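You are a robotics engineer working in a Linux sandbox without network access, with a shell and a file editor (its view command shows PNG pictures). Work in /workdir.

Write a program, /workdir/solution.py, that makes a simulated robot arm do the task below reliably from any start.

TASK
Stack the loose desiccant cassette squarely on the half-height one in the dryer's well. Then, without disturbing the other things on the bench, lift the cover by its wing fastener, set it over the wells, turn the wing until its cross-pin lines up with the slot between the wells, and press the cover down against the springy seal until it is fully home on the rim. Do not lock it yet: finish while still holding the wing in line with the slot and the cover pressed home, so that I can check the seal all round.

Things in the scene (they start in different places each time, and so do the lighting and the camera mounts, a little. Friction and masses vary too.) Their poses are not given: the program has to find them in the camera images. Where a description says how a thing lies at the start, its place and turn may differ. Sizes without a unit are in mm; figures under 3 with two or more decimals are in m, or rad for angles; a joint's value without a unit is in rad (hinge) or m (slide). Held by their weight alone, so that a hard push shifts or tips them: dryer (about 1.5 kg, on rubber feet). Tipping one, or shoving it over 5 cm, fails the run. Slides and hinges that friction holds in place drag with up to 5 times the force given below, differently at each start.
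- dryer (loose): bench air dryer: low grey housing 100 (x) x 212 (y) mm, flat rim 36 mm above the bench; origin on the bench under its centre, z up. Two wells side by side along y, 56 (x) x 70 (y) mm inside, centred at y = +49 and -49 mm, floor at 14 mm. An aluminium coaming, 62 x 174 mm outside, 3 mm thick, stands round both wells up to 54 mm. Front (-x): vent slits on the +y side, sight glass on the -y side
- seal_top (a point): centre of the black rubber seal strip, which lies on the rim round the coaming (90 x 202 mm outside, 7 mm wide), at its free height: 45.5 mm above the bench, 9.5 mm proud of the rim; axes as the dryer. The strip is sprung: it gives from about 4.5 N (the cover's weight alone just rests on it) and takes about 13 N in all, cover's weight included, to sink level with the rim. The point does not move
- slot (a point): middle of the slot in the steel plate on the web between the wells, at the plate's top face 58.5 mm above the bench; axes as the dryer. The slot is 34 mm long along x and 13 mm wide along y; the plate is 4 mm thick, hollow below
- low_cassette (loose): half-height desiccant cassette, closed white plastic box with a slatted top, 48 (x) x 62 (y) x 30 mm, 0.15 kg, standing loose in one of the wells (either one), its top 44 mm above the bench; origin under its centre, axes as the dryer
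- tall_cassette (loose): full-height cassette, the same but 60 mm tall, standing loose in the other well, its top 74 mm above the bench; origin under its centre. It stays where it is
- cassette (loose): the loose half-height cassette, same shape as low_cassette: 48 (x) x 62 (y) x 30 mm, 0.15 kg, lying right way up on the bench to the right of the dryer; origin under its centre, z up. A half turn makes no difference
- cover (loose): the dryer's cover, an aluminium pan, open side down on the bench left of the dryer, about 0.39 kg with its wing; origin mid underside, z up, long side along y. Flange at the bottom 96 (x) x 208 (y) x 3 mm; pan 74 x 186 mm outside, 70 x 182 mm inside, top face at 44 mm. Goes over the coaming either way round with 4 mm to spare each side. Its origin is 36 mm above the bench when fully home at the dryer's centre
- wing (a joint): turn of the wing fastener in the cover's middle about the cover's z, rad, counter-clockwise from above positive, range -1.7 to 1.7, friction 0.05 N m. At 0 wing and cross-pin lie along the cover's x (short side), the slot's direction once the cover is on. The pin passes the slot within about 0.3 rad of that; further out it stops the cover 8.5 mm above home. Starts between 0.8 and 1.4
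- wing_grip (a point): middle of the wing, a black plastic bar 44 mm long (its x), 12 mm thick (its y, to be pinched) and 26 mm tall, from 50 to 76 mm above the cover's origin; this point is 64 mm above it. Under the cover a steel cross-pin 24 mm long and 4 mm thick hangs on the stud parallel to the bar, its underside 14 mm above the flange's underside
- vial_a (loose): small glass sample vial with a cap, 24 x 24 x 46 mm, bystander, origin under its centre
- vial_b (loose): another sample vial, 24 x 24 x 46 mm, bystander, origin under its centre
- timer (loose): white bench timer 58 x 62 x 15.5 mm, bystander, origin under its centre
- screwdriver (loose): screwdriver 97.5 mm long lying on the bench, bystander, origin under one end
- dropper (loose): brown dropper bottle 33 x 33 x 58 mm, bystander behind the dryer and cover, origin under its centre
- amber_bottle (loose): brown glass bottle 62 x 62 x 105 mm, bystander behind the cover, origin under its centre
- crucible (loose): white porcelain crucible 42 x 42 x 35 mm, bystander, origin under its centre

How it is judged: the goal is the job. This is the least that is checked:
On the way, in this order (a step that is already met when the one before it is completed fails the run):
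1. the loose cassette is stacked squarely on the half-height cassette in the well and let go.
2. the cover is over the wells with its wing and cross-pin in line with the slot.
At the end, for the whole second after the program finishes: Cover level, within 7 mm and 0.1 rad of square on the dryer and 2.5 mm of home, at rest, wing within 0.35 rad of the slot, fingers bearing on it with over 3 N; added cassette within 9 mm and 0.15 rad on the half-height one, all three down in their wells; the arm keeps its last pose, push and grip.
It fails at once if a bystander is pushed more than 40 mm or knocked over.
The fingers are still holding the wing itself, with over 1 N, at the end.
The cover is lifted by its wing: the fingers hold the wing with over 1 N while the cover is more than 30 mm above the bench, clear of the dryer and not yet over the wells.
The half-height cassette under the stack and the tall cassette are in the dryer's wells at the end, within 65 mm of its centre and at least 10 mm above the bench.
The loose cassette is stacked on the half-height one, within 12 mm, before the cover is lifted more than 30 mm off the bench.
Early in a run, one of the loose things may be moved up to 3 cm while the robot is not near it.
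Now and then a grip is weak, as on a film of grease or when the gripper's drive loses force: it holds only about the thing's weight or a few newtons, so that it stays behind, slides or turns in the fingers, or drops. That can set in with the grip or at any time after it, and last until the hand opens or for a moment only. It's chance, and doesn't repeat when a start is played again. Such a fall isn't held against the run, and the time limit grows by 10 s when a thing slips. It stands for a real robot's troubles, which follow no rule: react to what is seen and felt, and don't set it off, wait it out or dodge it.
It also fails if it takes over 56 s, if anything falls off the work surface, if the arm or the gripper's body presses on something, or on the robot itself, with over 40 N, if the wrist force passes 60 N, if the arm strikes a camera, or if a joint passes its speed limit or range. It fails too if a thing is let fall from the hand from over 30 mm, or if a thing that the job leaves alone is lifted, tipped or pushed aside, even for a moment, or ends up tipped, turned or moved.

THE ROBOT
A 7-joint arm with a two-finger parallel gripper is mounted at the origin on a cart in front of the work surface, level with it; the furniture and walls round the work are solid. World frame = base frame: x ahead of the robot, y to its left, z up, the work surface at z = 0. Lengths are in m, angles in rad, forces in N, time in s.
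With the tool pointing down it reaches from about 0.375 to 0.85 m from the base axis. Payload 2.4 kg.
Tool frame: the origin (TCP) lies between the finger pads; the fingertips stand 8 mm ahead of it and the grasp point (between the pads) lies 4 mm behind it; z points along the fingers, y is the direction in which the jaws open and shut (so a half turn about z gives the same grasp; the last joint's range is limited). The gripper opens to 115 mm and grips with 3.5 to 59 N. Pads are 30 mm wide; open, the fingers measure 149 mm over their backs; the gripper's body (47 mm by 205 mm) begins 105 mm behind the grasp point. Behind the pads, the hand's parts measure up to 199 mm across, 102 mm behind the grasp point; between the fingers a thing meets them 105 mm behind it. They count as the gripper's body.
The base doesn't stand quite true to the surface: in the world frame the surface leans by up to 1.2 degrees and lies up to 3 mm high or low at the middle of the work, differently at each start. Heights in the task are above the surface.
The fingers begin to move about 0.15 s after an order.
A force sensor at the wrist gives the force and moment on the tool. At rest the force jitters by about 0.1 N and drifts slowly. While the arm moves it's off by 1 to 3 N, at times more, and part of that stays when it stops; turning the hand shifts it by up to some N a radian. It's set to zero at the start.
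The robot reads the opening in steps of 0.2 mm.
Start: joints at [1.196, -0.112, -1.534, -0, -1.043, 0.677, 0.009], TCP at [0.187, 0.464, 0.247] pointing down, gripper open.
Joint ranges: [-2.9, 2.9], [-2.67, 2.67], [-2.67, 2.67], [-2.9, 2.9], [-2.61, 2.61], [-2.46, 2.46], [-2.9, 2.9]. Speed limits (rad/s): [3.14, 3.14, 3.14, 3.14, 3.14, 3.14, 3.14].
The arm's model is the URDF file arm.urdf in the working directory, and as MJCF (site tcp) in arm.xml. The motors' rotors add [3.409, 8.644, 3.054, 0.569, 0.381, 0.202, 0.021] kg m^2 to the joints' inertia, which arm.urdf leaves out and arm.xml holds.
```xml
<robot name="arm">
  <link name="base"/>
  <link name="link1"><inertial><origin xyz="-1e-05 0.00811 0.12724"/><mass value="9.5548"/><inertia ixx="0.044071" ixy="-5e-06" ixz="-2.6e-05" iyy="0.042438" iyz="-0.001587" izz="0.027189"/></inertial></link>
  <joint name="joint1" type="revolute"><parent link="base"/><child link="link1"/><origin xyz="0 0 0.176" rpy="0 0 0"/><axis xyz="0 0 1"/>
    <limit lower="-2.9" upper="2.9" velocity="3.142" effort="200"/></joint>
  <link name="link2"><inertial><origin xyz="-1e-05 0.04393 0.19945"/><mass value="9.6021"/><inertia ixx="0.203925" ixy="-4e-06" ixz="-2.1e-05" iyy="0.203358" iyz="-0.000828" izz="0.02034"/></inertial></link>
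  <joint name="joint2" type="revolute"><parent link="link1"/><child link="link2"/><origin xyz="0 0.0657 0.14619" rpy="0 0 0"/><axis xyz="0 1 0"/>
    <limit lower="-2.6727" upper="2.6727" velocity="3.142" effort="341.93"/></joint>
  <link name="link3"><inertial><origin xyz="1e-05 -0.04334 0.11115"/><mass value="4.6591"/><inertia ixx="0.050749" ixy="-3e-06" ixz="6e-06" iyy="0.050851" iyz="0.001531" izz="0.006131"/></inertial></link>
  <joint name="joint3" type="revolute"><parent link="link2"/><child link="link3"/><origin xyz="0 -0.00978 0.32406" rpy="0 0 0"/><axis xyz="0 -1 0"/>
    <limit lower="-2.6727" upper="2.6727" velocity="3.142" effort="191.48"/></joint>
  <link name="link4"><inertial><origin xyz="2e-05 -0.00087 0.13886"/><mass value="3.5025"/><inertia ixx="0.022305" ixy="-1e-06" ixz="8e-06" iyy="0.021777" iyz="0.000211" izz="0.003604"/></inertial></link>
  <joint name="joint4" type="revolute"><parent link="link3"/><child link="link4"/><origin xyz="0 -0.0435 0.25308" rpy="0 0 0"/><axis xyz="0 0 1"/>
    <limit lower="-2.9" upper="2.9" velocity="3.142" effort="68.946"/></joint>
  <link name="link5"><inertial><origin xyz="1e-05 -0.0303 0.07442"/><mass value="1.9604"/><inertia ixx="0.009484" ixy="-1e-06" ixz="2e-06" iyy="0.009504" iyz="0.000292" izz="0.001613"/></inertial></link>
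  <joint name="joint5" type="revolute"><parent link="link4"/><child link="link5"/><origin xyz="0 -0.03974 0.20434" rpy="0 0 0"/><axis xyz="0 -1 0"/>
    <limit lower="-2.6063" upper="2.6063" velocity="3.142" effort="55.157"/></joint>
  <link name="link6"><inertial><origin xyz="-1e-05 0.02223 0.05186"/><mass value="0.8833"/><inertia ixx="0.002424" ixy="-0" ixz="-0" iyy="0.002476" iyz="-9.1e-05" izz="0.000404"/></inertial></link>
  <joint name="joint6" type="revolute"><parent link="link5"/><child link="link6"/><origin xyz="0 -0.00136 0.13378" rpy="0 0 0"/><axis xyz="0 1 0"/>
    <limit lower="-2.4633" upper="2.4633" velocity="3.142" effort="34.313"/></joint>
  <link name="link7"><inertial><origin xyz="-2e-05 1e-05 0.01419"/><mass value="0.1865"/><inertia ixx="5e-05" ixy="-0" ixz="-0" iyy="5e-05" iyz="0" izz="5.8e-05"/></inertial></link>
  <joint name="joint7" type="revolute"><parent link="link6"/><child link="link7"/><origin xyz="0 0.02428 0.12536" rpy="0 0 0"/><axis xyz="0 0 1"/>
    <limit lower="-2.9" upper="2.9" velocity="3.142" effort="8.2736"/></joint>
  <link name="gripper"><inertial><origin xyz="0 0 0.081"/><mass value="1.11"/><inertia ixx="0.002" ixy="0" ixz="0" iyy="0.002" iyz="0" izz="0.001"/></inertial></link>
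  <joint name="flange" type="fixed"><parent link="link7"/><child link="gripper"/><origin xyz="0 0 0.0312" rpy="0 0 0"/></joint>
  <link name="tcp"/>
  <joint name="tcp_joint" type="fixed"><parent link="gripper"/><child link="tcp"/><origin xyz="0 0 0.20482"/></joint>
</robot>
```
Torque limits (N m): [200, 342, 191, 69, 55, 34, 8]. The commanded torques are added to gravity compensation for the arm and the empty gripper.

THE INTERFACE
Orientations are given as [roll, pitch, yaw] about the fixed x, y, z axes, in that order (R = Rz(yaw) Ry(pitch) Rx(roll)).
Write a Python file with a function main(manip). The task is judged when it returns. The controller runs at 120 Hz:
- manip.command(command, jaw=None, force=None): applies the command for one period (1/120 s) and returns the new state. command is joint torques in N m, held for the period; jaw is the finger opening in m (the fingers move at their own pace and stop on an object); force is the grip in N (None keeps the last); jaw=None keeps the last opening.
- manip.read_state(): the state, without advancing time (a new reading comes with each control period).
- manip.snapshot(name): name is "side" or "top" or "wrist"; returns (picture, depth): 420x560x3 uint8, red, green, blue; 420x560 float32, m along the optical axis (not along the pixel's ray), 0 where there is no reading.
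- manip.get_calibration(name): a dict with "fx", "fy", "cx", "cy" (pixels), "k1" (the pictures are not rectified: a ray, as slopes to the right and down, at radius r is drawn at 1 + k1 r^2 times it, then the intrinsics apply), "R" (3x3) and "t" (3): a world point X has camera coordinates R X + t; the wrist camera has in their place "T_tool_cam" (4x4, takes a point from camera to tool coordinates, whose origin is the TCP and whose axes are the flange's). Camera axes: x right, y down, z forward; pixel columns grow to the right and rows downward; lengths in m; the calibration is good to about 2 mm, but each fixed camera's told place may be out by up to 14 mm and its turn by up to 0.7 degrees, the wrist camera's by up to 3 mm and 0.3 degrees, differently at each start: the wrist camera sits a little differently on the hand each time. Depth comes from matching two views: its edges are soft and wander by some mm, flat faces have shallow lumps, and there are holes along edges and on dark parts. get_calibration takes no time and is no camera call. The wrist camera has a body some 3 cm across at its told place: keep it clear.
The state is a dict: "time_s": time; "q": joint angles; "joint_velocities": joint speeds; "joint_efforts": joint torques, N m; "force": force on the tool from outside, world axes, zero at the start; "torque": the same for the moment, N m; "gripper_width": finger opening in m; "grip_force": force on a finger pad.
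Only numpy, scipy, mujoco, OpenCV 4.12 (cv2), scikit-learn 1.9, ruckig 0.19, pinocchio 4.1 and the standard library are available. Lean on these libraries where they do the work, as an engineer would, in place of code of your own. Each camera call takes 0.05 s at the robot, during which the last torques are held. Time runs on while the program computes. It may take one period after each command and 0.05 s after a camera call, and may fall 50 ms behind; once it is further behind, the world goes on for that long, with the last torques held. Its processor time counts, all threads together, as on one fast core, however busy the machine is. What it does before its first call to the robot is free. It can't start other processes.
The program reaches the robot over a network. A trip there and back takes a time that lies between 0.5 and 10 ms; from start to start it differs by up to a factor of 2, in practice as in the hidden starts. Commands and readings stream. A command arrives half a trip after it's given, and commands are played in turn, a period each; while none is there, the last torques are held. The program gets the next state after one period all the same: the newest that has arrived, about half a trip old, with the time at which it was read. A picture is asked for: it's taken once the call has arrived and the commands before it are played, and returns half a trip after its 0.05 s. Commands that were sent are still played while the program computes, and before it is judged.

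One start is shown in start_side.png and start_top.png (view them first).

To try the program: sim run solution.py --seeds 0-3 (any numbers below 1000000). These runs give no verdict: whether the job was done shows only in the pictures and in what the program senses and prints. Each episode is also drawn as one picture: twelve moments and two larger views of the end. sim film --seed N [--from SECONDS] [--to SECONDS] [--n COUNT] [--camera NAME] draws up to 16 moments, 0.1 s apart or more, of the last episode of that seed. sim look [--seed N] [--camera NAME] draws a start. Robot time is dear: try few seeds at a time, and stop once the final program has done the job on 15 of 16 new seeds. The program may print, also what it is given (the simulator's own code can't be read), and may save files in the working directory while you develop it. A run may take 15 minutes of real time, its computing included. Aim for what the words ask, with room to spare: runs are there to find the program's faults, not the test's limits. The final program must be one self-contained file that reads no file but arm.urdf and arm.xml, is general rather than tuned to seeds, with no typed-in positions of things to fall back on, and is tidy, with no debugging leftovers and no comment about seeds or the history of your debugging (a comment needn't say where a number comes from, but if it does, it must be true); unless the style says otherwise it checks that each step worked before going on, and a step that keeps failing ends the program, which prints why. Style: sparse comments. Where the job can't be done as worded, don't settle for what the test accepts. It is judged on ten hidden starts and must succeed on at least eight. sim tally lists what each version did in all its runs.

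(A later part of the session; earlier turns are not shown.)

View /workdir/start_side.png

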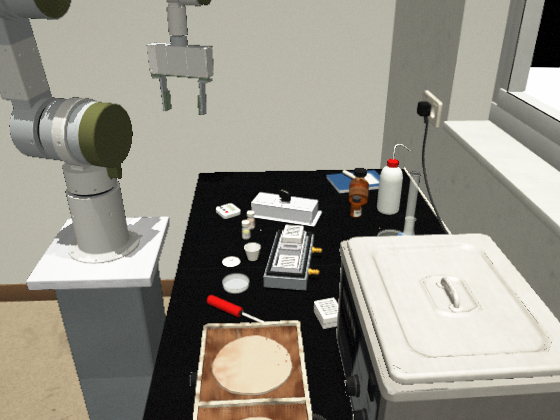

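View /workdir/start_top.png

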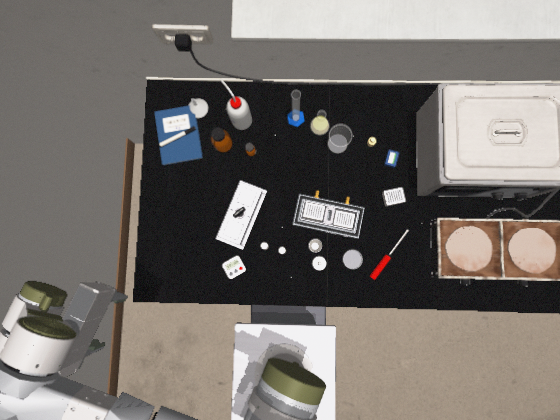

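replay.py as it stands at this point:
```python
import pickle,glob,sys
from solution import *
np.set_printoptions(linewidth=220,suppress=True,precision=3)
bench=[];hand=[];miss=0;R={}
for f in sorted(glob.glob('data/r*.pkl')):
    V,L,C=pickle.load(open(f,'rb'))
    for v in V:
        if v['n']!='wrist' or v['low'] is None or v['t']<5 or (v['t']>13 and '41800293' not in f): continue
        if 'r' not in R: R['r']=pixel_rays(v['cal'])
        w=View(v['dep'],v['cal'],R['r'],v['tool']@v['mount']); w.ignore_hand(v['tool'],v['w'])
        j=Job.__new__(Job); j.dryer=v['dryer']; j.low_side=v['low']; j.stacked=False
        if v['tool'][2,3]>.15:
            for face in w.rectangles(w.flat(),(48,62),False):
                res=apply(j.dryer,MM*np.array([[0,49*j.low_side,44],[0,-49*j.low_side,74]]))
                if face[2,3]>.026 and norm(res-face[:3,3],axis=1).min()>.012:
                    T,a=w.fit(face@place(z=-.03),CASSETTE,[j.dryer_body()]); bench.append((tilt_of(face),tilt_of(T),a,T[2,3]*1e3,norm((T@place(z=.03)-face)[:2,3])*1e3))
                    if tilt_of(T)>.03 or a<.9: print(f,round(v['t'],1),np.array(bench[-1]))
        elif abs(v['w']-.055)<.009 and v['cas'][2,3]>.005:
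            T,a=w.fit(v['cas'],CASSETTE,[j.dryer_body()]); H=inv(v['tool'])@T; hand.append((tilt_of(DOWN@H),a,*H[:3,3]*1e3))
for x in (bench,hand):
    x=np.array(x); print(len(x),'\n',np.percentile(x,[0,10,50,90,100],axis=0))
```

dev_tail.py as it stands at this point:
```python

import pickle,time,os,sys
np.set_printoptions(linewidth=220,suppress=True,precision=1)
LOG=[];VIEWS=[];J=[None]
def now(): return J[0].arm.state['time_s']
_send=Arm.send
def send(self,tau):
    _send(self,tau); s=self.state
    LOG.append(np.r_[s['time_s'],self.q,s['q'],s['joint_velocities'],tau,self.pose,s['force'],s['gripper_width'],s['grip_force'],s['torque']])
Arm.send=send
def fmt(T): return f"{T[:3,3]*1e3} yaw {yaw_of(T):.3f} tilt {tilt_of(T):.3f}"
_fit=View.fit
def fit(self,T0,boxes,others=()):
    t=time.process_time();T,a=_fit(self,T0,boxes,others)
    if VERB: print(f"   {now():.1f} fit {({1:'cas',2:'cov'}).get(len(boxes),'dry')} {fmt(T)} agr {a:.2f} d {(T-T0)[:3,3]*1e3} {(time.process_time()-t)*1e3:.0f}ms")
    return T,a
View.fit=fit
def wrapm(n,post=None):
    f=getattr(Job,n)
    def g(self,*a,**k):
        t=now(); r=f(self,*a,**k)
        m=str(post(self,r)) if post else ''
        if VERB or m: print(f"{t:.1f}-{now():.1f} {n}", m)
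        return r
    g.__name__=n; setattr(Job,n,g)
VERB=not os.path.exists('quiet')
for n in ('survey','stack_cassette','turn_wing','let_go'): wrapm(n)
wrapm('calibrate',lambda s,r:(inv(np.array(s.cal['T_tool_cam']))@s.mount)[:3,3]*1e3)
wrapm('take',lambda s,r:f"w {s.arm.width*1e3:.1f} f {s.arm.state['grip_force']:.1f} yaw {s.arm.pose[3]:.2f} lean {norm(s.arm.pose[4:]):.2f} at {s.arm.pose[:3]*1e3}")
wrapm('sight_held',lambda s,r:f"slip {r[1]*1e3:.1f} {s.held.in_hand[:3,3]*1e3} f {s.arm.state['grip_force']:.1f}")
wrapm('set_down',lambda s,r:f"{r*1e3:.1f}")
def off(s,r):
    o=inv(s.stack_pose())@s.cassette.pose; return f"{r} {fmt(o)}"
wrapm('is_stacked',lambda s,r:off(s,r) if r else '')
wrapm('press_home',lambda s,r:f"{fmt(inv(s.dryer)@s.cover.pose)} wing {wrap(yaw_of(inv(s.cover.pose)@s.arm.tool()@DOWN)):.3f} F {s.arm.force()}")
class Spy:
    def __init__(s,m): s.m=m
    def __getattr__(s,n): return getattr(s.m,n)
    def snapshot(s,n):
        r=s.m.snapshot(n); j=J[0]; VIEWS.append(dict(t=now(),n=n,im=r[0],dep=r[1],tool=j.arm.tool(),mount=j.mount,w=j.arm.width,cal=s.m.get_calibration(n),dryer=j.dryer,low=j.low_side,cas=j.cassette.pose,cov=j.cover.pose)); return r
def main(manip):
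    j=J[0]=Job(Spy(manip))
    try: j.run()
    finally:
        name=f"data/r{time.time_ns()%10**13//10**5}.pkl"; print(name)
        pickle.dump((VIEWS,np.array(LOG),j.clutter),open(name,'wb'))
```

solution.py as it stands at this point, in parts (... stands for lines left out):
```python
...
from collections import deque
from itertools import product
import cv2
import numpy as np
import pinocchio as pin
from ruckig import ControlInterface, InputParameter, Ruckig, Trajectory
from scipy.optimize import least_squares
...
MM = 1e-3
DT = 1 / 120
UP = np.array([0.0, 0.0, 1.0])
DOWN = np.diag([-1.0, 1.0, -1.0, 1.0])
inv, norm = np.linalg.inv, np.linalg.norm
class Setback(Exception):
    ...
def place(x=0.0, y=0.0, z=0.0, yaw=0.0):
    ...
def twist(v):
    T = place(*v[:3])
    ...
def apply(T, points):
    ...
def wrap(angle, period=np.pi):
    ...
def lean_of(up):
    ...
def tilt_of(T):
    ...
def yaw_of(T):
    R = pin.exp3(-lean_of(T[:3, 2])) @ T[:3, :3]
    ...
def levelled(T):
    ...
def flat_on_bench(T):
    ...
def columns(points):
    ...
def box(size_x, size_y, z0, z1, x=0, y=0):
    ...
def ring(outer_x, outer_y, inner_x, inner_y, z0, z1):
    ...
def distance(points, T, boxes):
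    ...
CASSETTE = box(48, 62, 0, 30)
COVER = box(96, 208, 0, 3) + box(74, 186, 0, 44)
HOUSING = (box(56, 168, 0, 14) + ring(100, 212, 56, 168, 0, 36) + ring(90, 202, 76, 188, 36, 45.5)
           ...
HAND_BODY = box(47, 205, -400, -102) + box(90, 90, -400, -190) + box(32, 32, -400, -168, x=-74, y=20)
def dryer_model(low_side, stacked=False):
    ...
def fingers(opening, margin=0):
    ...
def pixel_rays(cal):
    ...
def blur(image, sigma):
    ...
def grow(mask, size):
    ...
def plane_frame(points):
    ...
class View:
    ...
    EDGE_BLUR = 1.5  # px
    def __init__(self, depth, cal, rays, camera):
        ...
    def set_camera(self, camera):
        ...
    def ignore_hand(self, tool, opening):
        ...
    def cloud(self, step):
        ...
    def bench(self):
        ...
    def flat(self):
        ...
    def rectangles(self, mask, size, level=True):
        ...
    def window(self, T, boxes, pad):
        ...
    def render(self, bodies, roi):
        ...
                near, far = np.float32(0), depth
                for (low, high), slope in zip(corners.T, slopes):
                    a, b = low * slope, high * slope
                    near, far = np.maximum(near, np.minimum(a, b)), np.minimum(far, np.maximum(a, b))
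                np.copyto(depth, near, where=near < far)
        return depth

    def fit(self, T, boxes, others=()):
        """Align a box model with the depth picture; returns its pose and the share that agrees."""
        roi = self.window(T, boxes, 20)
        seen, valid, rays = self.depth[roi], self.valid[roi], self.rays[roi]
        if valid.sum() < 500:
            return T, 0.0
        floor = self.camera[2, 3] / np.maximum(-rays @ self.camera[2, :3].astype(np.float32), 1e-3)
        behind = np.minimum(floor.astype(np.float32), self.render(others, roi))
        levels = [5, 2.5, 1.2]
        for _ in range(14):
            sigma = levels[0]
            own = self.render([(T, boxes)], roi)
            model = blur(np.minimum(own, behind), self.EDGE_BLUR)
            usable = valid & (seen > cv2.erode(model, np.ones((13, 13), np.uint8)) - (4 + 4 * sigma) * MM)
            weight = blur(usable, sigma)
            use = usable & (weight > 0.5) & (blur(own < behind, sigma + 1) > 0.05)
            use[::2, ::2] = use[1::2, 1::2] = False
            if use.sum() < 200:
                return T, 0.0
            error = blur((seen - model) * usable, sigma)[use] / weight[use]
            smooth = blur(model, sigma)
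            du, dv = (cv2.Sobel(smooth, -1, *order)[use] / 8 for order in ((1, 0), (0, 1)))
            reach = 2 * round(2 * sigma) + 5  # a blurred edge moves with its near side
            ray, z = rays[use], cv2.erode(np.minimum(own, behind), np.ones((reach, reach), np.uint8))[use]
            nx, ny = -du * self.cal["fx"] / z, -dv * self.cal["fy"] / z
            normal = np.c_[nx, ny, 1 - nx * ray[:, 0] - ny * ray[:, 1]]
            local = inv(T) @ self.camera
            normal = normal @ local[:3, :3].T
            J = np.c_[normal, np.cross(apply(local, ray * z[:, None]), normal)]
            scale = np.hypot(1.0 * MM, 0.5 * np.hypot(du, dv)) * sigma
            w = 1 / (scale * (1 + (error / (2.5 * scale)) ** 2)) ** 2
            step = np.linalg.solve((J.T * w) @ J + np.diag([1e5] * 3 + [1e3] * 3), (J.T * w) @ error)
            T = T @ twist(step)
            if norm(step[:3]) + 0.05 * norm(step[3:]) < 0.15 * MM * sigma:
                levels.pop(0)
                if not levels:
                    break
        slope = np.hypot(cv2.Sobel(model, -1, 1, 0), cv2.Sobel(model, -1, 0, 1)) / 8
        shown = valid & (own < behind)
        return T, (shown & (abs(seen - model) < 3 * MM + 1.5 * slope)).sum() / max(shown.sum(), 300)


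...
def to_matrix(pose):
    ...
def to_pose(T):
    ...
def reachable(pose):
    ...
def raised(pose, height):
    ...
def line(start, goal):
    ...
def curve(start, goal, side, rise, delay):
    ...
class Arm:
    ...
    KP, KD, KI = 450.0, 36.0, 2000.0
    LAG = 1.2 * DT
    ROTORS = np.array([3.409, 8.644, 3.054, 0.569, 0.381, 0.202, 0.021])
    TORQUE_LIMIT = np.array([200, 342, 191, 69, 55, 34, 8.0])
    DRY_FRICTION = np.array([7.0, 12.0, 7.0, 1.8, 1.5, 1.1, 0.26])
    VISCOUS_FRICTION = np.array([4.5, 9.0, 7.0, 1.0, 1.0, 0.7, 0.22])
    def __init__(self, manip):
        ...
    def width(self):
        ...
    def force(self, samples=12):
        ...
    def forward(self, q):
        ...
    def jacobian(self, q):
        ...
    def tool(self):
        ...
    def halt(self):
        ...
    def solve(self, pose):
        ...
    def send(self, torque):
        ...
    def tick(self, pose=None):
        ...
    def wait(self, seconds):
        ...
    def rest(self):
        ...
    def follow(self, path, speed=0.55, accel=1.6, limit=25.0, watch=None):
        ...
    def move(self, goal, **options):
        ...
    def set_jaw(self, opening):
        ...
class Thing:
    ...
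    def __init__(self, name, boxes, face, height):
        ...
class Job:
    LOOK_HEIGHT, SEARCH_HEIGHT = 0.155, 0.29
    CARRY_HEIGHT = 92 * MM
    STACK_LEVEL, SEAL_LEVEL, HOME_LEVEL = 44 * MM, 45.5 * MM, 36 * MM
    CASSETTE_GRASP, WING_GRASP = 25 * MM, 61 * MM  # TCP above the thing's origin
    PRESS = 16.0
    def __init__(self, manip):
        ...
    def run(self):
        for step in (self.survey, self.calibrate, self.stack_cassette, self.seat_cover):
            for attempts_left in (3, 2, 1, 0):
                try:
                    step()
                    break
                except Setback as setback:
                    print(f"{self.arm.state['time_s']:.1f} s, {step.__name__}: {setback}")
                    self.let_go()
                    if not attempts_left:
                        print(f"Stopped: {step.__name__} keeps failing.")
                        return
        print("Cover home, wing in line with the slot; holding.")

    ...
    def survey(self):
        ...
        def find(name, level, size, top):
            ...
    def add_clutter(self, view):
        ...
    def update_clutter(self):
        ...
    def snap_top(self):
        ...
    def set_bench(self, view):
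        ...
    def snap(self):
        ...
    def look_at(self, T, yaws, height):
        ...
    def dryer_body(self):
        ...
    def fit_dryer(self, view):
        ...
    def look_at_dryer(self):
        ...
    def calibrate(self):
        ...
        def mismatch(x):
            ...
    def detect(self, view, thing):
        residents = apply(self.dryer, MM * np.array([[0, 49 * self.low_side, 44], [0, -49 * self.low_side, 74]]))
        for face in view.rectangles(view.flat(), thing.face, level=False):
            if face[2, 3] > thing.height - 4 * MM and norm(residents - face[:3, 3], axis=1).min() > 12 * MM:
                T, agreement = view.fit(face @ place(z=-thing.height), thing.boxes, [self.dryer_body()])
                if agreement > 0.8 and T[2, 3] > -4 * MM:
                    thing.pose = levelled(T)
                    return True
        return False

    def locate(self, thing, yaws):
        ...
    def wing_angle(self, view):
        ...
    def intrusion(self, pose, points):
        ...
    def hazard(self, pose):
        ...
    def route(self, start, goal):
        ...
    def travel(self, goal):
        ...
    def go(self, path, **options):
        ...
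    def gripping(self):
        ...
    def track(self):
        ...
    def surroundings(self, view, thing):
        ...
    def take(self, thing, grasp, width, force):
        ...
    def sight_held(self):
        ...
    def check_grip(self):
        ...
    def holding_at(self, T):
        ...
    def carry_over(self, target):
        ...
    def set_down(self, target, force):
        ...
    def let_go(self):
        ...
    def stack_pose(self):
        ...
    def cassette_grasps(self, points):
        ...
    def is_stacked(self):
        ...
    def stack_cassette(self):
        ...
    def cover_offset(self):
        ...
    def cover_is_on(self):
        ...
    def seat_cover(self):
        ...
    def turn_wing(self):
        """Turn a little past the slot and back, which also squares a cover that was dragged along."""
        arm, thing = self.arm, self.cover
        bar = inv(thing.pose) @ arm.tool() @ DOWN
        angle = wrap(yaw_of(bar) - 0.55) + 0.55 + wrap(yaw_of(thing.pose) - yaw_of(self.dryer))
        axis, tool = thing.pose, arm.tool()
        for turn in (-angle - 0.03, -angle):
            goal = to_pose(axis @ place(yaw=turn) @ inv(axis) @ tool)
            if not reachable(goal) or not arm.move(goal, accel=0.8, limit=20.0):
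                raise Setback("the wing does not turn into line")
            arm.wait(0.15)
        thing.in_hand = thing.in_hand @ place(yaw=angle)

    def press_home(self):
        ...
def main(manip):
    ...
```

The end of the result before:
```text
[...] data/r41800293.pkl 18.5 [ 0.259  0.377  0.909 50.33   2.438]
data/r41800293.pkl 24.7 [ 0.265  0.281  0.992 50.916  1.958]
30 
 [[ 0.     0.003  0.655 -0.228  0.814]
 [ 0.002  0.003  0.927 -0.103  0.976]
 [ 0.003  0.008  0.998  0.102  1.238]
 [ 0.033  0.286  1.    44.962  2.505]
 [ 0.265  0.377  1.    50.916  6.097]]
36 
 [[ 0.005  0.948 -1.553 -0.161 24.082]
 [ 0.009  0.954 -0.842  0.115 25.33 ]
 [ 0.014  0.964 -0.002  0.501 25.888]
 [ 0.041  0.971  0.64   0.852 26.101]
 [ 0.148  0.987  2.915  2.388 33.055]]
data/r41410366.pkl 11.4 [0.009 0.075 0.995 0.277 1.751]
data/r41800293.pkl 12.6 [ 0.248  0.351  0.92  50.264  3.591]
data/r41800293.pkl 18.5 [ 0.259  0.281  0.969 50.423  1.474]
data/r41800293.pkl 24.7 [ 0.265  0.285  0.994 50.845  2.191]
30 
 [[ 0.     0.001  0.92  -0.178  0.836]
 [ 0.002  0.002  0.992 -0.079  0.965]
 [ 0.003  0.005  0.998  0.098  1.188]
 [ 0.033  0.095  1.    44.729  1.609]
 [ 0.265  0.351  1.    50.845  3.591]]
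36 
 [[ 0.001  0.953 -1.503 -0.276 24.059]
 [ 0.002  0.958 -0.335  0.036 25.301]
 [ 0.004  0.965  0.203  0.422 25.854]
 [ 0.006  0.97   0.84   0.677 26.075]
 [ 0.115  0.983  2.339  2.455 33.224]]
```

```bash
cd /workdir; python - <<'E'
s=open('solution.py').read()
def rep(a,b):
    global s
    assert s.count(a)==1,(a,s.count(a)); s=s.replace(a,b)
rep("def fit(self, T, boxes, others=()):","def fit(self, T, boxes, others=(), keep_tilt=False):")
rep("        levels = [5, 2.5, 1.2]\n","        damping = np.diag([1e5] * 3 + [1e12 if keep_tilt else 1e3] * 2 + [1e3])\n        levels = [5, 2.5, 1.2]\n")
rep("np.diag([1e5] * 3 + [1e3] * 3), (J.T","damping, (J.T")
rep("""                T, agreement = view.fit(face @ place(z=-thing.height), thing.boxes, [self.dryer_body()])
""","""                T = face @ place(z=-thing.height)
                T, agreement = view.fit(T, thing.boxes, [self.dryer_body()], keep_tilt=True)
""")
rep("""            if not reachable(goal) or not arm.move(goal, accel=0.8, limit=20.0):
                raise Setback("the wing does not turn into line")
            arm.wait(0.15)
""","""            turned = reachable(goal) and arm.move(goal, accel=0.8, limit=20.0)
            arm.wait(0.15)
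            if not (turned and self.gripping()):
                raise Setback("the wing does not turn into line")
""")
rep("for attempts_left in (3, 2, 1, 0):","for attempts_left in reversed(range(5)):")
open('solution.py','w').write(s)
E
sed -i 's/CASSETTE,\[j.dryer_body()\]); bench/CASSETTE,[j.dryer_body()],True); bench/' replay.py
sed -i 's/def fit(self,T0,boxes,others=()):/def fit(self,T0,boxes,others=(),**k):/; s/_fit(self,T0,boxes,others)/_fit(self,T0,boxes,others,**k)/' dev_tail.py
OMP_NUM_THREADS=1 python replay.py; sed -n '/^class Job/,$p' solution.py
```

```text
data/r41800293.pkl 12.6 [ 0.248  0.248  0.997 50.493  2.005]
data/r41800293.pkl 18.5 [ 0.259  0.259  0.974 50.5    1.192]
data/r41800293.pkl 24.7 [ 0.265  0.265  0.992 50.868  1.789]
30 
 [[ 0.     0.     0.974 -0.178  0.835]
 [ 0.002  0.002  0.992 -0.105  0.941]
 [ 0.003  0.003  0.999  0.089  1.193]
 [ 0.033  0.033  1.    44.979  1.481]
 [ 0.265  0.265  1.    50.868  2.005]]
36 
 [[ 0.001  0.953 -1.503 -0.276 24.059]
 [ 0.002  0.958 -0.335  0.036 25.301]
 [ 0.004  0.965  0.203  0.422 25.854]
 [ 0.006  0.97   0.84   0.677 26.075]
 [ 0.115  0.983  2.339  2.455 33.224]]
class Job:
    LOOK_HEIGHT, SEARCH_HEIGHT = 0.155, 0.29
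    CARRY_HEIGHT = 92 * MM
    STACK_LEVEL, SEAL_LEVEL, HOME_LEVEL = 44 * MM, 45.5 * MM, 36 * MM
    CASSETTE_GRASP, WING_GRASP = 25 * MM, 61 * MM  # TCP above the thing's origin
    PRESS = 16.0

    def __init__(self, manip):
        self.manip = manip
        self.arm = Arm(manip)
        self.cal, self.top_cal = manip.get_calibration("wrist"), manip.get_calibration("top")
        self.rays, self.top_rays = pixel_rays(self.cal), pixel_rays(self.top_cal)
        self.mount = np.array(self.cal["T_tool_cam"])
        self.top_camera = inv(np.vstack([np.c_[self.top_cal["R"], self.top_cal["t"]], [0, 0, 0, 1]]))
        self.cassette = Thing("cassette", CASSETTE, (48, 62), 30)
        self.cover = Thing("cover", COVER, (74, 186), 44)
        self.dryer = self.low_side = self.held = self.cover_spot = None
        self.clutter = np.empty((0, 3))
        self.stacked = False

    def run(self):
        for step in (self.survey, self.calibrate, self.stack_cassette, self.seat_cover):
            for attempts_left in reversed(range(5)):
                try:
                    step()
                    break
                except Setback as setback:
                    print(f"{self.arm.state['time_s']:.1f} s, {step.__name__}: {setback}")
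                    self.let_go()
                    if not attempts_left:
                        print(f"Stopped: {step.__name__} keeps failing.")
                        return
        print("Cover home, wing in line with the slot; holding.")

    # Seeing

    def survey(self):
        """Rough poses and a map of the clutter from the top camera."""
        view = self.snap_top()
        self.set_bench(view)
        self.top_camera = view.camera
        h = view.height

        def find(name, level, size, top):
            blobs = view.rectangles(view.valid & (h > level * MM), size)
            blobs = [T for T in blobs if abs(T[2, 3] - top * MM) < 8 * MM]
            if not blobs:
                raise Setback(f"the top camera does not show the {name}")
            return place(*blobs[0][:2, 3], 0, wrap(yaw_of(blobs[0])))

        self.dryer = find("dryer", 27, (100, 212), 45)
        self.cover.pose = find("cover", 30, self.cover.face, 44)
        self.cassette.pose = find("cassette", 21, self.cassette.face, 29)
        view.valid &= (h < 0.3) & (norm(view.points[..., :2] - self.arm.pose[:2], axis=2) > 0.14)
        self.add_clutter(view)

    def add_clutter(self, view):
        points = view.cloud(2)
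        points = points[points[:, 2] > 9 * MM]
        for T, size in ((self.dryer, (100, 212)), (self.cover.pose, (96, 208)), (self.cassette.pose, (48, 62))):
            points = points[distance(points, T, box(*size, 0, 90)) > 12 * MM]
        self.clutter = columns(np.vstack([self.clutter, points]))

    def update_clutter(self):
        """Add things that were moved since the survey, leaving out the arm."""
        view = self.snap_top()
        view.valid &= ~grow((view.depth > 0) & (view.height > 0.135), 7)
        self.add_clutter(view)

    def snap_top(self):
        self.arm.rest()
        view = View(self.manip.snapshot("top")[1], self.top_cal, self.top_rays, self.top_camera)
        x, y = view.points[..., 0], view.points[..., 1]
        view.valid &= (x > 0.25) & (x < 1.0) & (abs(y) < 0.65)
        return view

    def set_bench(self, view):
        """Make the bench seen in this view the plane z = 0 of all poses."""
        plane = view.bench()
        change = plane @ place(*inv(plane)[:2, 3])
        view.set_camera(inv(change) @ view.camera)
        self.arm.bench = self.arm.bench @ change
        self.arm.halt()

    def snap(self):
        self.arm.rest()
        tool = self.arm.tool()
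        view = View(self.manip.snapshot("wrist")[1], self.cal, self.rays, tool @ self.mount)
        view.ignore_hand(tool, self.arm.width)
        return view

    def look_at(self, T, yaws, height):
        """Bring the wrist camera over T at the first of the yaws that leaves the hand clear."""
        for z in (height, self.SEARCH_HEIGHT):
            for yaw in yaws:
                pose = to_pose(place(*T[:2, 3], z, yaw) @ place(-55 * MM, -10 * MM) @ DOWN)
                if reachable(pose) and self.intrusion(pose, self.clutter) == 0:
                    self.travel(pose)
                    return self.snap()
        raise Setback("there is no clear place to look from")

    def dryer_body(self):
        return self.dryer, dryer_model(self.low_side, self.stacked)

    def fit_dryer(self, view):
        for T in view.rectangles(view.valid & (view.height > 28 * MM), (100, 212)) + [self.dryer]:
            T = place(*T[:2, 3], 0, yaw_of(self.dryer) + wrap(yaw_of(T) - yaw_of(self.dryer)))
            if self.low_side is None:
                local = apply(inv(T), view.cloud(2))
                tall = local[(local[:, 2] > 66 * MM) & (abs(local[:, :2]) < [0.03, 0.09]).all(axis=1)]
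                if len(tall) < 100:
                    continue
                self.low_side = -np.sign(np.median(tall[:, 1]))
            T, agreement = view.fit(T, self.dryer_body()[1])
            if agreement > 0.8:
                return T
        raise Setback("the dryer is not where it was")

    def look_at_dryer(self):
        view = self.look_at(self.dryer, [yaw_of(self.dryer)], self.LOOK_HEIGHT + 0.02)
        self.dryer = flat_on_bench(self.fit_dryer(view))
        return view

    def calibrate(self):
        """Correct the wrist camera's mount so that two views of the dryer, far apart in turn, agree."""
        rough, sightings = self.dryer, []
        bearing = np.arctan2(rough[1, 3], rough[0, 3])
        for yaw in (bearing + 2.6, yaw_of(rough)):
            view = self.look_at(self.dryer, [yaw], self.LOOK_HEIGHT + 0.04)
            self.dryer = self.fit_dryer(view)
            eye = inv(view.camera)
            sightings.append((view.camera, eye @ self.dryer[:, 3], eye @ view.bench()[:, 2]))

        def mismatch(x):
            (p0, n0), (p1, n1) = [(camera @ twist(x) @ p, camera @ twist(x) @ n) for camera, p, n in sightings]
            return np.r_[(p0 - p1) / (0.3 * MM), (n0 - n1) / 0.001, x[:3] / (2.5 * MM), x[3:] / 0.004]

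        correction = least_squares(mismatch, np.zeros(6), x_scale=1e-3).x
        if norm(correction[:3]) > 6 * MM:
            raise Setback("the two views of the dryer disagree")
        self.mount = self.mount @ twist(correction)
        view.set_camera(view.camera @ twist(correction))
        self.set_bench(view)
        self.dryer = flat_on_bench(view.camera @ eye @ self.dryer)
        shift = self.dryer[:3, 3] - rough[:3, 3]
        if norm(shift) < 25 * MM:
            self.clutter += shift
            self.top_camera = place(*shift) @ self.top_camera
            for thing in (self.cassette, self.cover):
                thing.pose = place(*shift) @ thing.pose

    def detect(self, view, thing):
        residents = apply(self.dryer, MM * np.array([[0, 49 * self.low_side, 44], [0, -49 * self.low_side, 74]]))
        for face in view.rectangles(view.flat(), thing.face, level=False):
            if face[2, 3] > thing.height - 4 * MM and norm(residents - face[:3, 3], axis=1).min() > 12 * MM:
                T = face @ place(z=-thing.height)
                T, agreement = view.fit(T, thing.boxes, [self.dryer_body()], keep_tilt=True)
                if agreement > 0.8 and T[2, 3] > -4 * MM:
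                    thing.pose = levelled(T)
                    return True
        return False

    def locate(self, thing, yaws):
        """Measure the thing from close by, after a wider look if it is not where expected."""
        for search in (False, True):
            if search and not self.detect(self.look_at(thing.pose, yaws(), self.SEARCH_HEIGHT), thing):
                break
            view = self.look_at(thing.pose, yaws(), self.LOOK_HEIGHT + np.clip(thing.pose[2, 3], 0, 0.05))
            if self.detect(view, thing):
                return view
        raise Setback(f"the {thing.name} is not to be seen right way up")

    def wing_angle(self, view):
        roi = view.window(self.cover.pose, box(60, 60, 44, 76), 0)
        eye = inv(self.cover.pose) @ view.camera
        rays, depth = view.rays[roi] @ eye[:3, :3].T, view.depth[roi]
        on_wing = (depth == 0) | (eye[2, 3] + rays[..., 2] * depth > 66 * MM)
        spots = (eye[:3, 3] + rays * ((74 * MM - eye[2, 3]) / rays[..., 2:]))[on_wing]
        spots = spots[:, 0] + 1j * spots[:, 1]
        moment = (spots[abs(spots) < 25 * MM] ** 2).sum()
        if abs(moment) < 100 * (10 * MM) ** 2:
            raise Setback("the wing is not to be seen")
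        return np.angle(moment) / 2

    # Moving among the clutter

    def intrusion(self, pose, points):
        """How deep the points reach into the margins kept round the hand."""
        points = points[(points[:, 2] > pose[2] - 0.04) & (norm(points[:, :2] - pose[:2], axis=1) < 0.17)]
        if not len(points):
            return 0.0
        if norm(pose[4:]) > 0.05:
            points = np.vstack([points, np.minimum(points, [np.inf, np.inf, pose[2] + 0.105])])
        T = to_matrix(pose)
        finger_margin = np.where(points[:, 2] < 0.1, 7 * MM, 18 * MM)
        return max(0.0, 18 * MM - distance(points, T, HAND_BODY).min(),
                   (finger_margin - distance(points, T, fingers(self.arm.jaw))).max())

    def hazard(self, pose):
        """Cost of passing a pose: the hand or its load hitting clutter, or the load hanging over any."""
        cost = 1e3 * self.intrusion(pose, self.clutter) + 100 * (not reachable(pose))
        if self.held:
            T = to_matrix(pose) @ self.held.in_hand
            local = apply(inv(T), self.clutter)
            under = local[(abs(local[:, :2]) < self.held.boxes[0][1, :2] + 12 * MM).all(axis=1)]
            if len(under):
                cost += 0.01 * min(len(under), 10) + 1e3 * max(0, under[:, 2].max() + 18 * MM)
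        return cost

    def route(self, start, goal):
        """The least hazardous of a family of curves, or else up, across and down."""
        high = [raised(pose, max(0, self.SEARCH_HEIGHT - pose[2])) for pose in (start, goal)]
        best = [line(start, high[0]), line(*high), line(high[1], goal)]
        best_cost = 8 + 3 * (self.hazard(start) + self.hazard(goal))
        for rise, side, delay in product((0, 0.03, 0.1), (0, 0.04, -0.04, 0.08, -0.08), (0, 1, -1)):
            path = curve(start, goal, side, rise, delay)
            cost = 6 * rise + 2 * abs(side) + 0.1 * abs(delay)
            for s in np.linspace(0.06, 0.94, 12):
                if cost >= best_cost:
                    break
                cost += self.hazard(path(s))
            if cost < best_cost:
                best, best_cost = [path], cost
        return best

    def travel(self, goal):
        self.arm.rest()
        for path in self.route(self.arm.pose, goal):
            self.go(path, **(dict(speed=0.4, accel=1.0) if self.held else {}))

    def go(self, path, **options):
        if not self.arm.follow(path, watch=self.track, **options):
            raise Setback("the hand met something on its way")
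        if not self.track() or norm(self.arm.pose - path(1.0)) > 1 * MM:
            raise Setback(f"the {self.held.name} slipped out of the fingers")

    # Handling

    def gripping(self):
        return abs(self.arm.width - self.held.width) < 4 * MM

    def track(self):
        """Keep the held thing's pose up to date; false once it is lost."""
        if self.held and self.gripping():
            self.held.pose = self.arm.tool() @ self.held.in_hand
            return True
        return not self.held

    def surroundings(self, view, thing):
        points = view.cloud(3)
        points = points[(points[:, 2] > 6 * MM) & (norm(points[:, :2] - thing.pose[:2, 3], axis=1) < 0.16)]
        points = points[distance(points, thing.pose, box(*thing.face, -20, thing.height / MM + 40)) > 6 * MM]
        return np.vstack([points, self.clutter[self.clutter[:, 2] > 0.1]])

    def take(self, thing, grasp, width, force):
        arm = self.arm
        hover = to_pose(to_matrix(grasp) @ place(z=-40 * MM))
        self.travel(hover)
        self.go(line(arm.pose, grasp), speed=0.1, limit=9.0)
        arm.grip = force
        arm.set_jaw(0.0)
        arm.wait(0.1)
        if abs(arm.width - width) > 4 * MM:
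            raise Setback(f"the fingers closed to {arm.width / MM:.0f} mm and missed the {thing.name}")
        thing.width, thing.in_hand = arm.width, inv(arm.tool()) @ thing.pose
        self.held = thing

    def sight_held(self):
        """Measure the held thing in the hand; returns the view and how far the thing has shifted."""
        thing, view = self.held, self.snap()
        tool = self.arm.tool()
        if not self.gripping():
            raise Setback(f"the {thing.name} slipped out of the fingers")
        for sag in (0, 10 * MM):
            T, agreement = view.fit(place(z=-sag) @ tool @ thing.in_hand, thing.boxes, [self.dryer_body()])
            if agreement > 0.7:
                change = inv(tool @ thing.in_hand) @ T
                thing.pose, thing.in_hand = T, inv(tool) @ T
                return view, abs(change[2, 3]) + 0.03 * tilt_of(change)
        raise Setback(f"the {thing.name} has shifted in the fingers")

    def check_grip(self):
        _, slip = self.sight_held()
        if slip > 3 * MM or self.arm.state["grip_force"] < 0.5 * self.arm.grip:
            raise Setback(f"the grip on the {self.held.name} is weak")

    def holding_at(self, T):
        """Tool pose that puts the held thing at T or its half turn, whichever needs less turning."""
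        poses = [to_pose(T @ place(yaw=turn) @ inv(self.held.in_hand)) for turn in (0, np.pi)]
        return min(poses, key=lambda p: 10 * (not reachable(p)) + abs(p[3] - self.arm.pose[3]))

    def carry_over(self, target):
        arm, thing = self.arm, self.held
        self.go(line(arm.pose, raised(arm.pose, 12 * MM)), accel=1.0)
        self.check_grip()
        height = max(self.CARRY_HEIGHT, thing.pose[2, 3] + 20 * MM)
        self.go(line(arm.pose, raised(arm.pose, height - thing.pose[2, 3])), accel=1.0)
        self.travel(self.holding_at(place(z=self.CARRY_HEIGHT - target[2, 3]) @ target))

    def set_down(self, target, force):
        """Lower the held thing into its seat; returns how far above the target it stopped."""
        arm = self.arm
        goal = self.holding_at(target)
        self.go(line(arm.pose, np.r_[goal[:2], arm.pose[2], goal[3:]]))
        self.go(line(arm.pose, raised(goal, 15 * MM)), speed=0.12, accel=1.0, limit=10.0)
        arm.wait(0.15)
        arm.move(raised(goal, -5 * MM), speed=0.022, accel=0.3, limit=force, watch=self.track)
        if not self.gripping():
            raise Setback(f"the {self.held.name} slipped out of the fingers")
        return arm.pose[2] - goal[2]

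    def let_go(self):
        """Put down whatever is still in the fingers, open them and back away."""
        arm, thing = self.arm, self.held
        if arm.push:
            arm.push = 0.0
            arm.move(raised(arm.pose, 9 * MM), speed=0.04, limit=np.inf)
        elif thing and self.gripping() and not arm.touching:
            arm.wait(0.15)
            arm.move(raised(arm.pose, -thing.pose[2, 3] - 4 * MM), speed=0.04, accel=0.4, limit=5.0, watch=self.track)
        self.held = None
        if thing or arm.jaw == 0:
            arm.set_jaw((thing.width if thing else arm.width) + 14 * MM)
        if arm.pose[2] < 0.125:
            arm.move(to_pose(arm.tool() @ place(z=arm.pose[2] - 0.125)), limit=np.inf)

    # The cassette

    def stack_pose(self):
        return self.dryer @ place(0, 49 * MM * self.low_side, self.STACK_LEVEL)

    def cassette_grasps(self, points):
        """Grasps as (intrusion, pose, width), best first; across the short side leaves most room in the well."""
        options = []
        for quarter, pitch in product(range(4), (0, 0.2, -0.2)):
            width = (62, 48)[quarter % 2] * MM
            self.arm.jaw = width + 16 * MM
            grip = place(z=self.CASSETTE_GRASP + 8 * MM * abs(pitch), yaw=quarter * np.pi / 2)
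            pose = to_pose(self.cassette.pose @ grip @ twist([0, 0, 0, 0, pitch, 0]) @ DOWN)
            if reachable(pose):
                depth = self.intrusion(pose, points)
                awkward = 1.5 * (quarter % 2 == 0) + 20 * abs(pitch) + 0.3 * abs(pose[3] - self.arm.pose[3])
                options.append((depth / MM + awkward, depth, pose, width))
        if not options:
            raise Setback("the cassette is out of reach")
        options.sort(key=lambda option: option[0])
        self.arm.jaw = options[0][3] + 16 * MM
        return [option[1:] for option in options]

    def is_stacked(self):
        off = inv(self.stack_pose()) @ self.cassette.pose
        return (norm(off[:2, 3]) < 6 * MM and abs(off[2, 3]) < 3 * MM
                and tilt_of(off) < 0.06 and abs(wrap(yaw_of(off))) < 0.1)

    def stack_cassette(self):
        thing = self.cassette
        view = self.locate(thing, lambda: [pose[3] for _, pose, _ in self.cassette_grasps(self.clutter)])
        if not self.is_stacked():
            depth, grasp, width = self.cassette_grasps(self.surroundings(view, thing))[0]
            if depth > 16 * MM:
                raise Setback("there is no room for the hand at the cassette")
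            self.take(thing, grasp, width, 30.0)
            self.carry_over(self.stack_pose())
            view, _ = self.sight_held()
            T, agreement = view.fit(*self.dryer_body(), [(thing.pose, thing.boxes)])
            if agreement < 0.85 or norm((T - self.dryer)[:2, 3]) > 2 * MM:
                self.look_at_dryer()
                self.travel(self.holding_at(place(z=self.CARRY_HEIGHT - self.STACK_LEVEL) @ self.stack_pose()))
                self.sight_held()
            self.set_down(self.stack_pose(), 4.0)
            self.let_go()
        view = self.look_at(self.dryer, [yaw_of(self.dryer)], self.LOOK_HEIGHT + 0.02)
        if not (self.detect(view, thing) and self.is_stacked()):
            raise Setback("the cassette does not sit squarely on the half-height one")
        self.stacked = True
        self.dryer = flat_on_bench(self.fit_dryer(view))
        self.update_clutter()

    # The cover

    def cover_offset(self):
        """The cover's sideways miss, height, tilt and turn relative to the dryer."""
        off = inv(self.dryer) @ self.cover.pose
        return norm(off[:2, 3]), off[2, 3], tilt_of(off), abs(wrap(yaw_of(off)))

    def cover_is_on(self):
        miss, height, tilt, turn = self.cover_offset()
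        return miss < 6 * MM and height < self.SEAL_LEVEL + 3.5 * MM and tilt < 0.05 and turn < 0.08

    def seat_cover(self):
        arm, thing = self.arm, self.cover
        arm.jaw = 36 * MM
        if self.cover_spot is not None and self.cover_offset()[0] > 0.12:
            self.look_at_dryer()
        square = yaw_of(self.dryer)
        view = self.locate(thing, lambda: square + wrap(yaw_of(thing.pose) - square) + np.array([0, np.pi]))
        if self.cover_spot is None:
            self.cover_spot = thing.pose
        wing = wrap(self.wing_angle(view) - 0.55) + 0.55
        grasps = [to_pose(thing.pose @ place(z=self.WING_GRASP, yaw=wing + turn) @ DOWN) for turn in (0, np.pi)]
        grasp = min(grasps, key=lambda p: 10 * (not reachable(p)) + abs(p[3] - square - wing))
        if not reachable(grasp) or self.intrusion(grasp, self.surroundings(view, thing)) > 16 * MM:
            raise Setback("there is no room for the hand at the wing")
        self.take(thing, grasp, 12 * MM, 50.0)
        if not self.cover_is_on():
            seat = self.dryer @ place(z=self.SEAL_LEVEL)
            self.carry_over(seat)
            self.sight_held()
            if self.set_down(seat, 7.0) > 4 * MM:
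                self.carry_over(self.cover_spot)
                self.set_down(self.cover_spot, 5.0)
                raise Setback("the cover caught on the way down")
            arm.move(raised(arm.pose, 1.5 * MM))
            self.track()
        self.turn_wing()
        self.press_home()

    def turn_wing(self):
        """Turn a little past the slot and back, which also squares a cover that was dragged along."""
        arm, thing = self.arm, self.cover
        bar = inv(thing.pose) @ arm.tool() @ DOWN
        angle = wrap(yaw_of(bar) - 0.55) + 0.55 + wrap(yaw_of(thing.pose) - yaw_of(self.dryer))
        axis, tool = thing.pose, arm.tool()
        for turn in (-angle - 0.03, -angle):
            goal = to_pose(axis @ place(yaw=turn) @ inv(axis) @ tool)
            turned = reachable(goal) and arm.move(goal, accel=0.8, limit=20.0)
            arm.wait(0.15)
            if not (turned and self.gripping()):
                raise Setback("the wing does not turn into line")
        thing.in_hand = thing.in_hand @ place(yaw=angle)

    def press_home(self):
        arm = self.arm
        tare = arm.force()
        stopped = not arm.move(raised(arm.pose, -16 * MM), speed=0.015, accel=0.3, limit=self.PRESS)
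        arm.push = self.PRESS
        arm.wait(0.15)
        lacking = self.PRESS - (arm.force() - tare)[2]
        if stopped and lacking > 1.5:
            arm.move(raised(arm.pose, -4 * MM), speed=0.004, limit=lacking)
            arm.wait(0.1)
        self.check_grip()
        arm.wait(0.1)
        _, height, _, _ = self.cover_offset()
        wing = wrap(yaw_of(inv(self.cover.pose) @ arm.tool() @ DOWN))
        push = (arm.force() - tare)[2]
        if not (stopped and self.cover_is_on() and height < self.HOME_LEVEL + 2.5 * MM and push > 11):
            raise Setback(f"the cover is {(height - self.HOME_LEVEL) / MM:.1f} mm above home under {push:.0f} N")
        if abs(wing) > 0.2 or not self.gripping():
            raise Setback("the wing is not held in line with the slot")


def main(manip):
    Job(manip).run()
```

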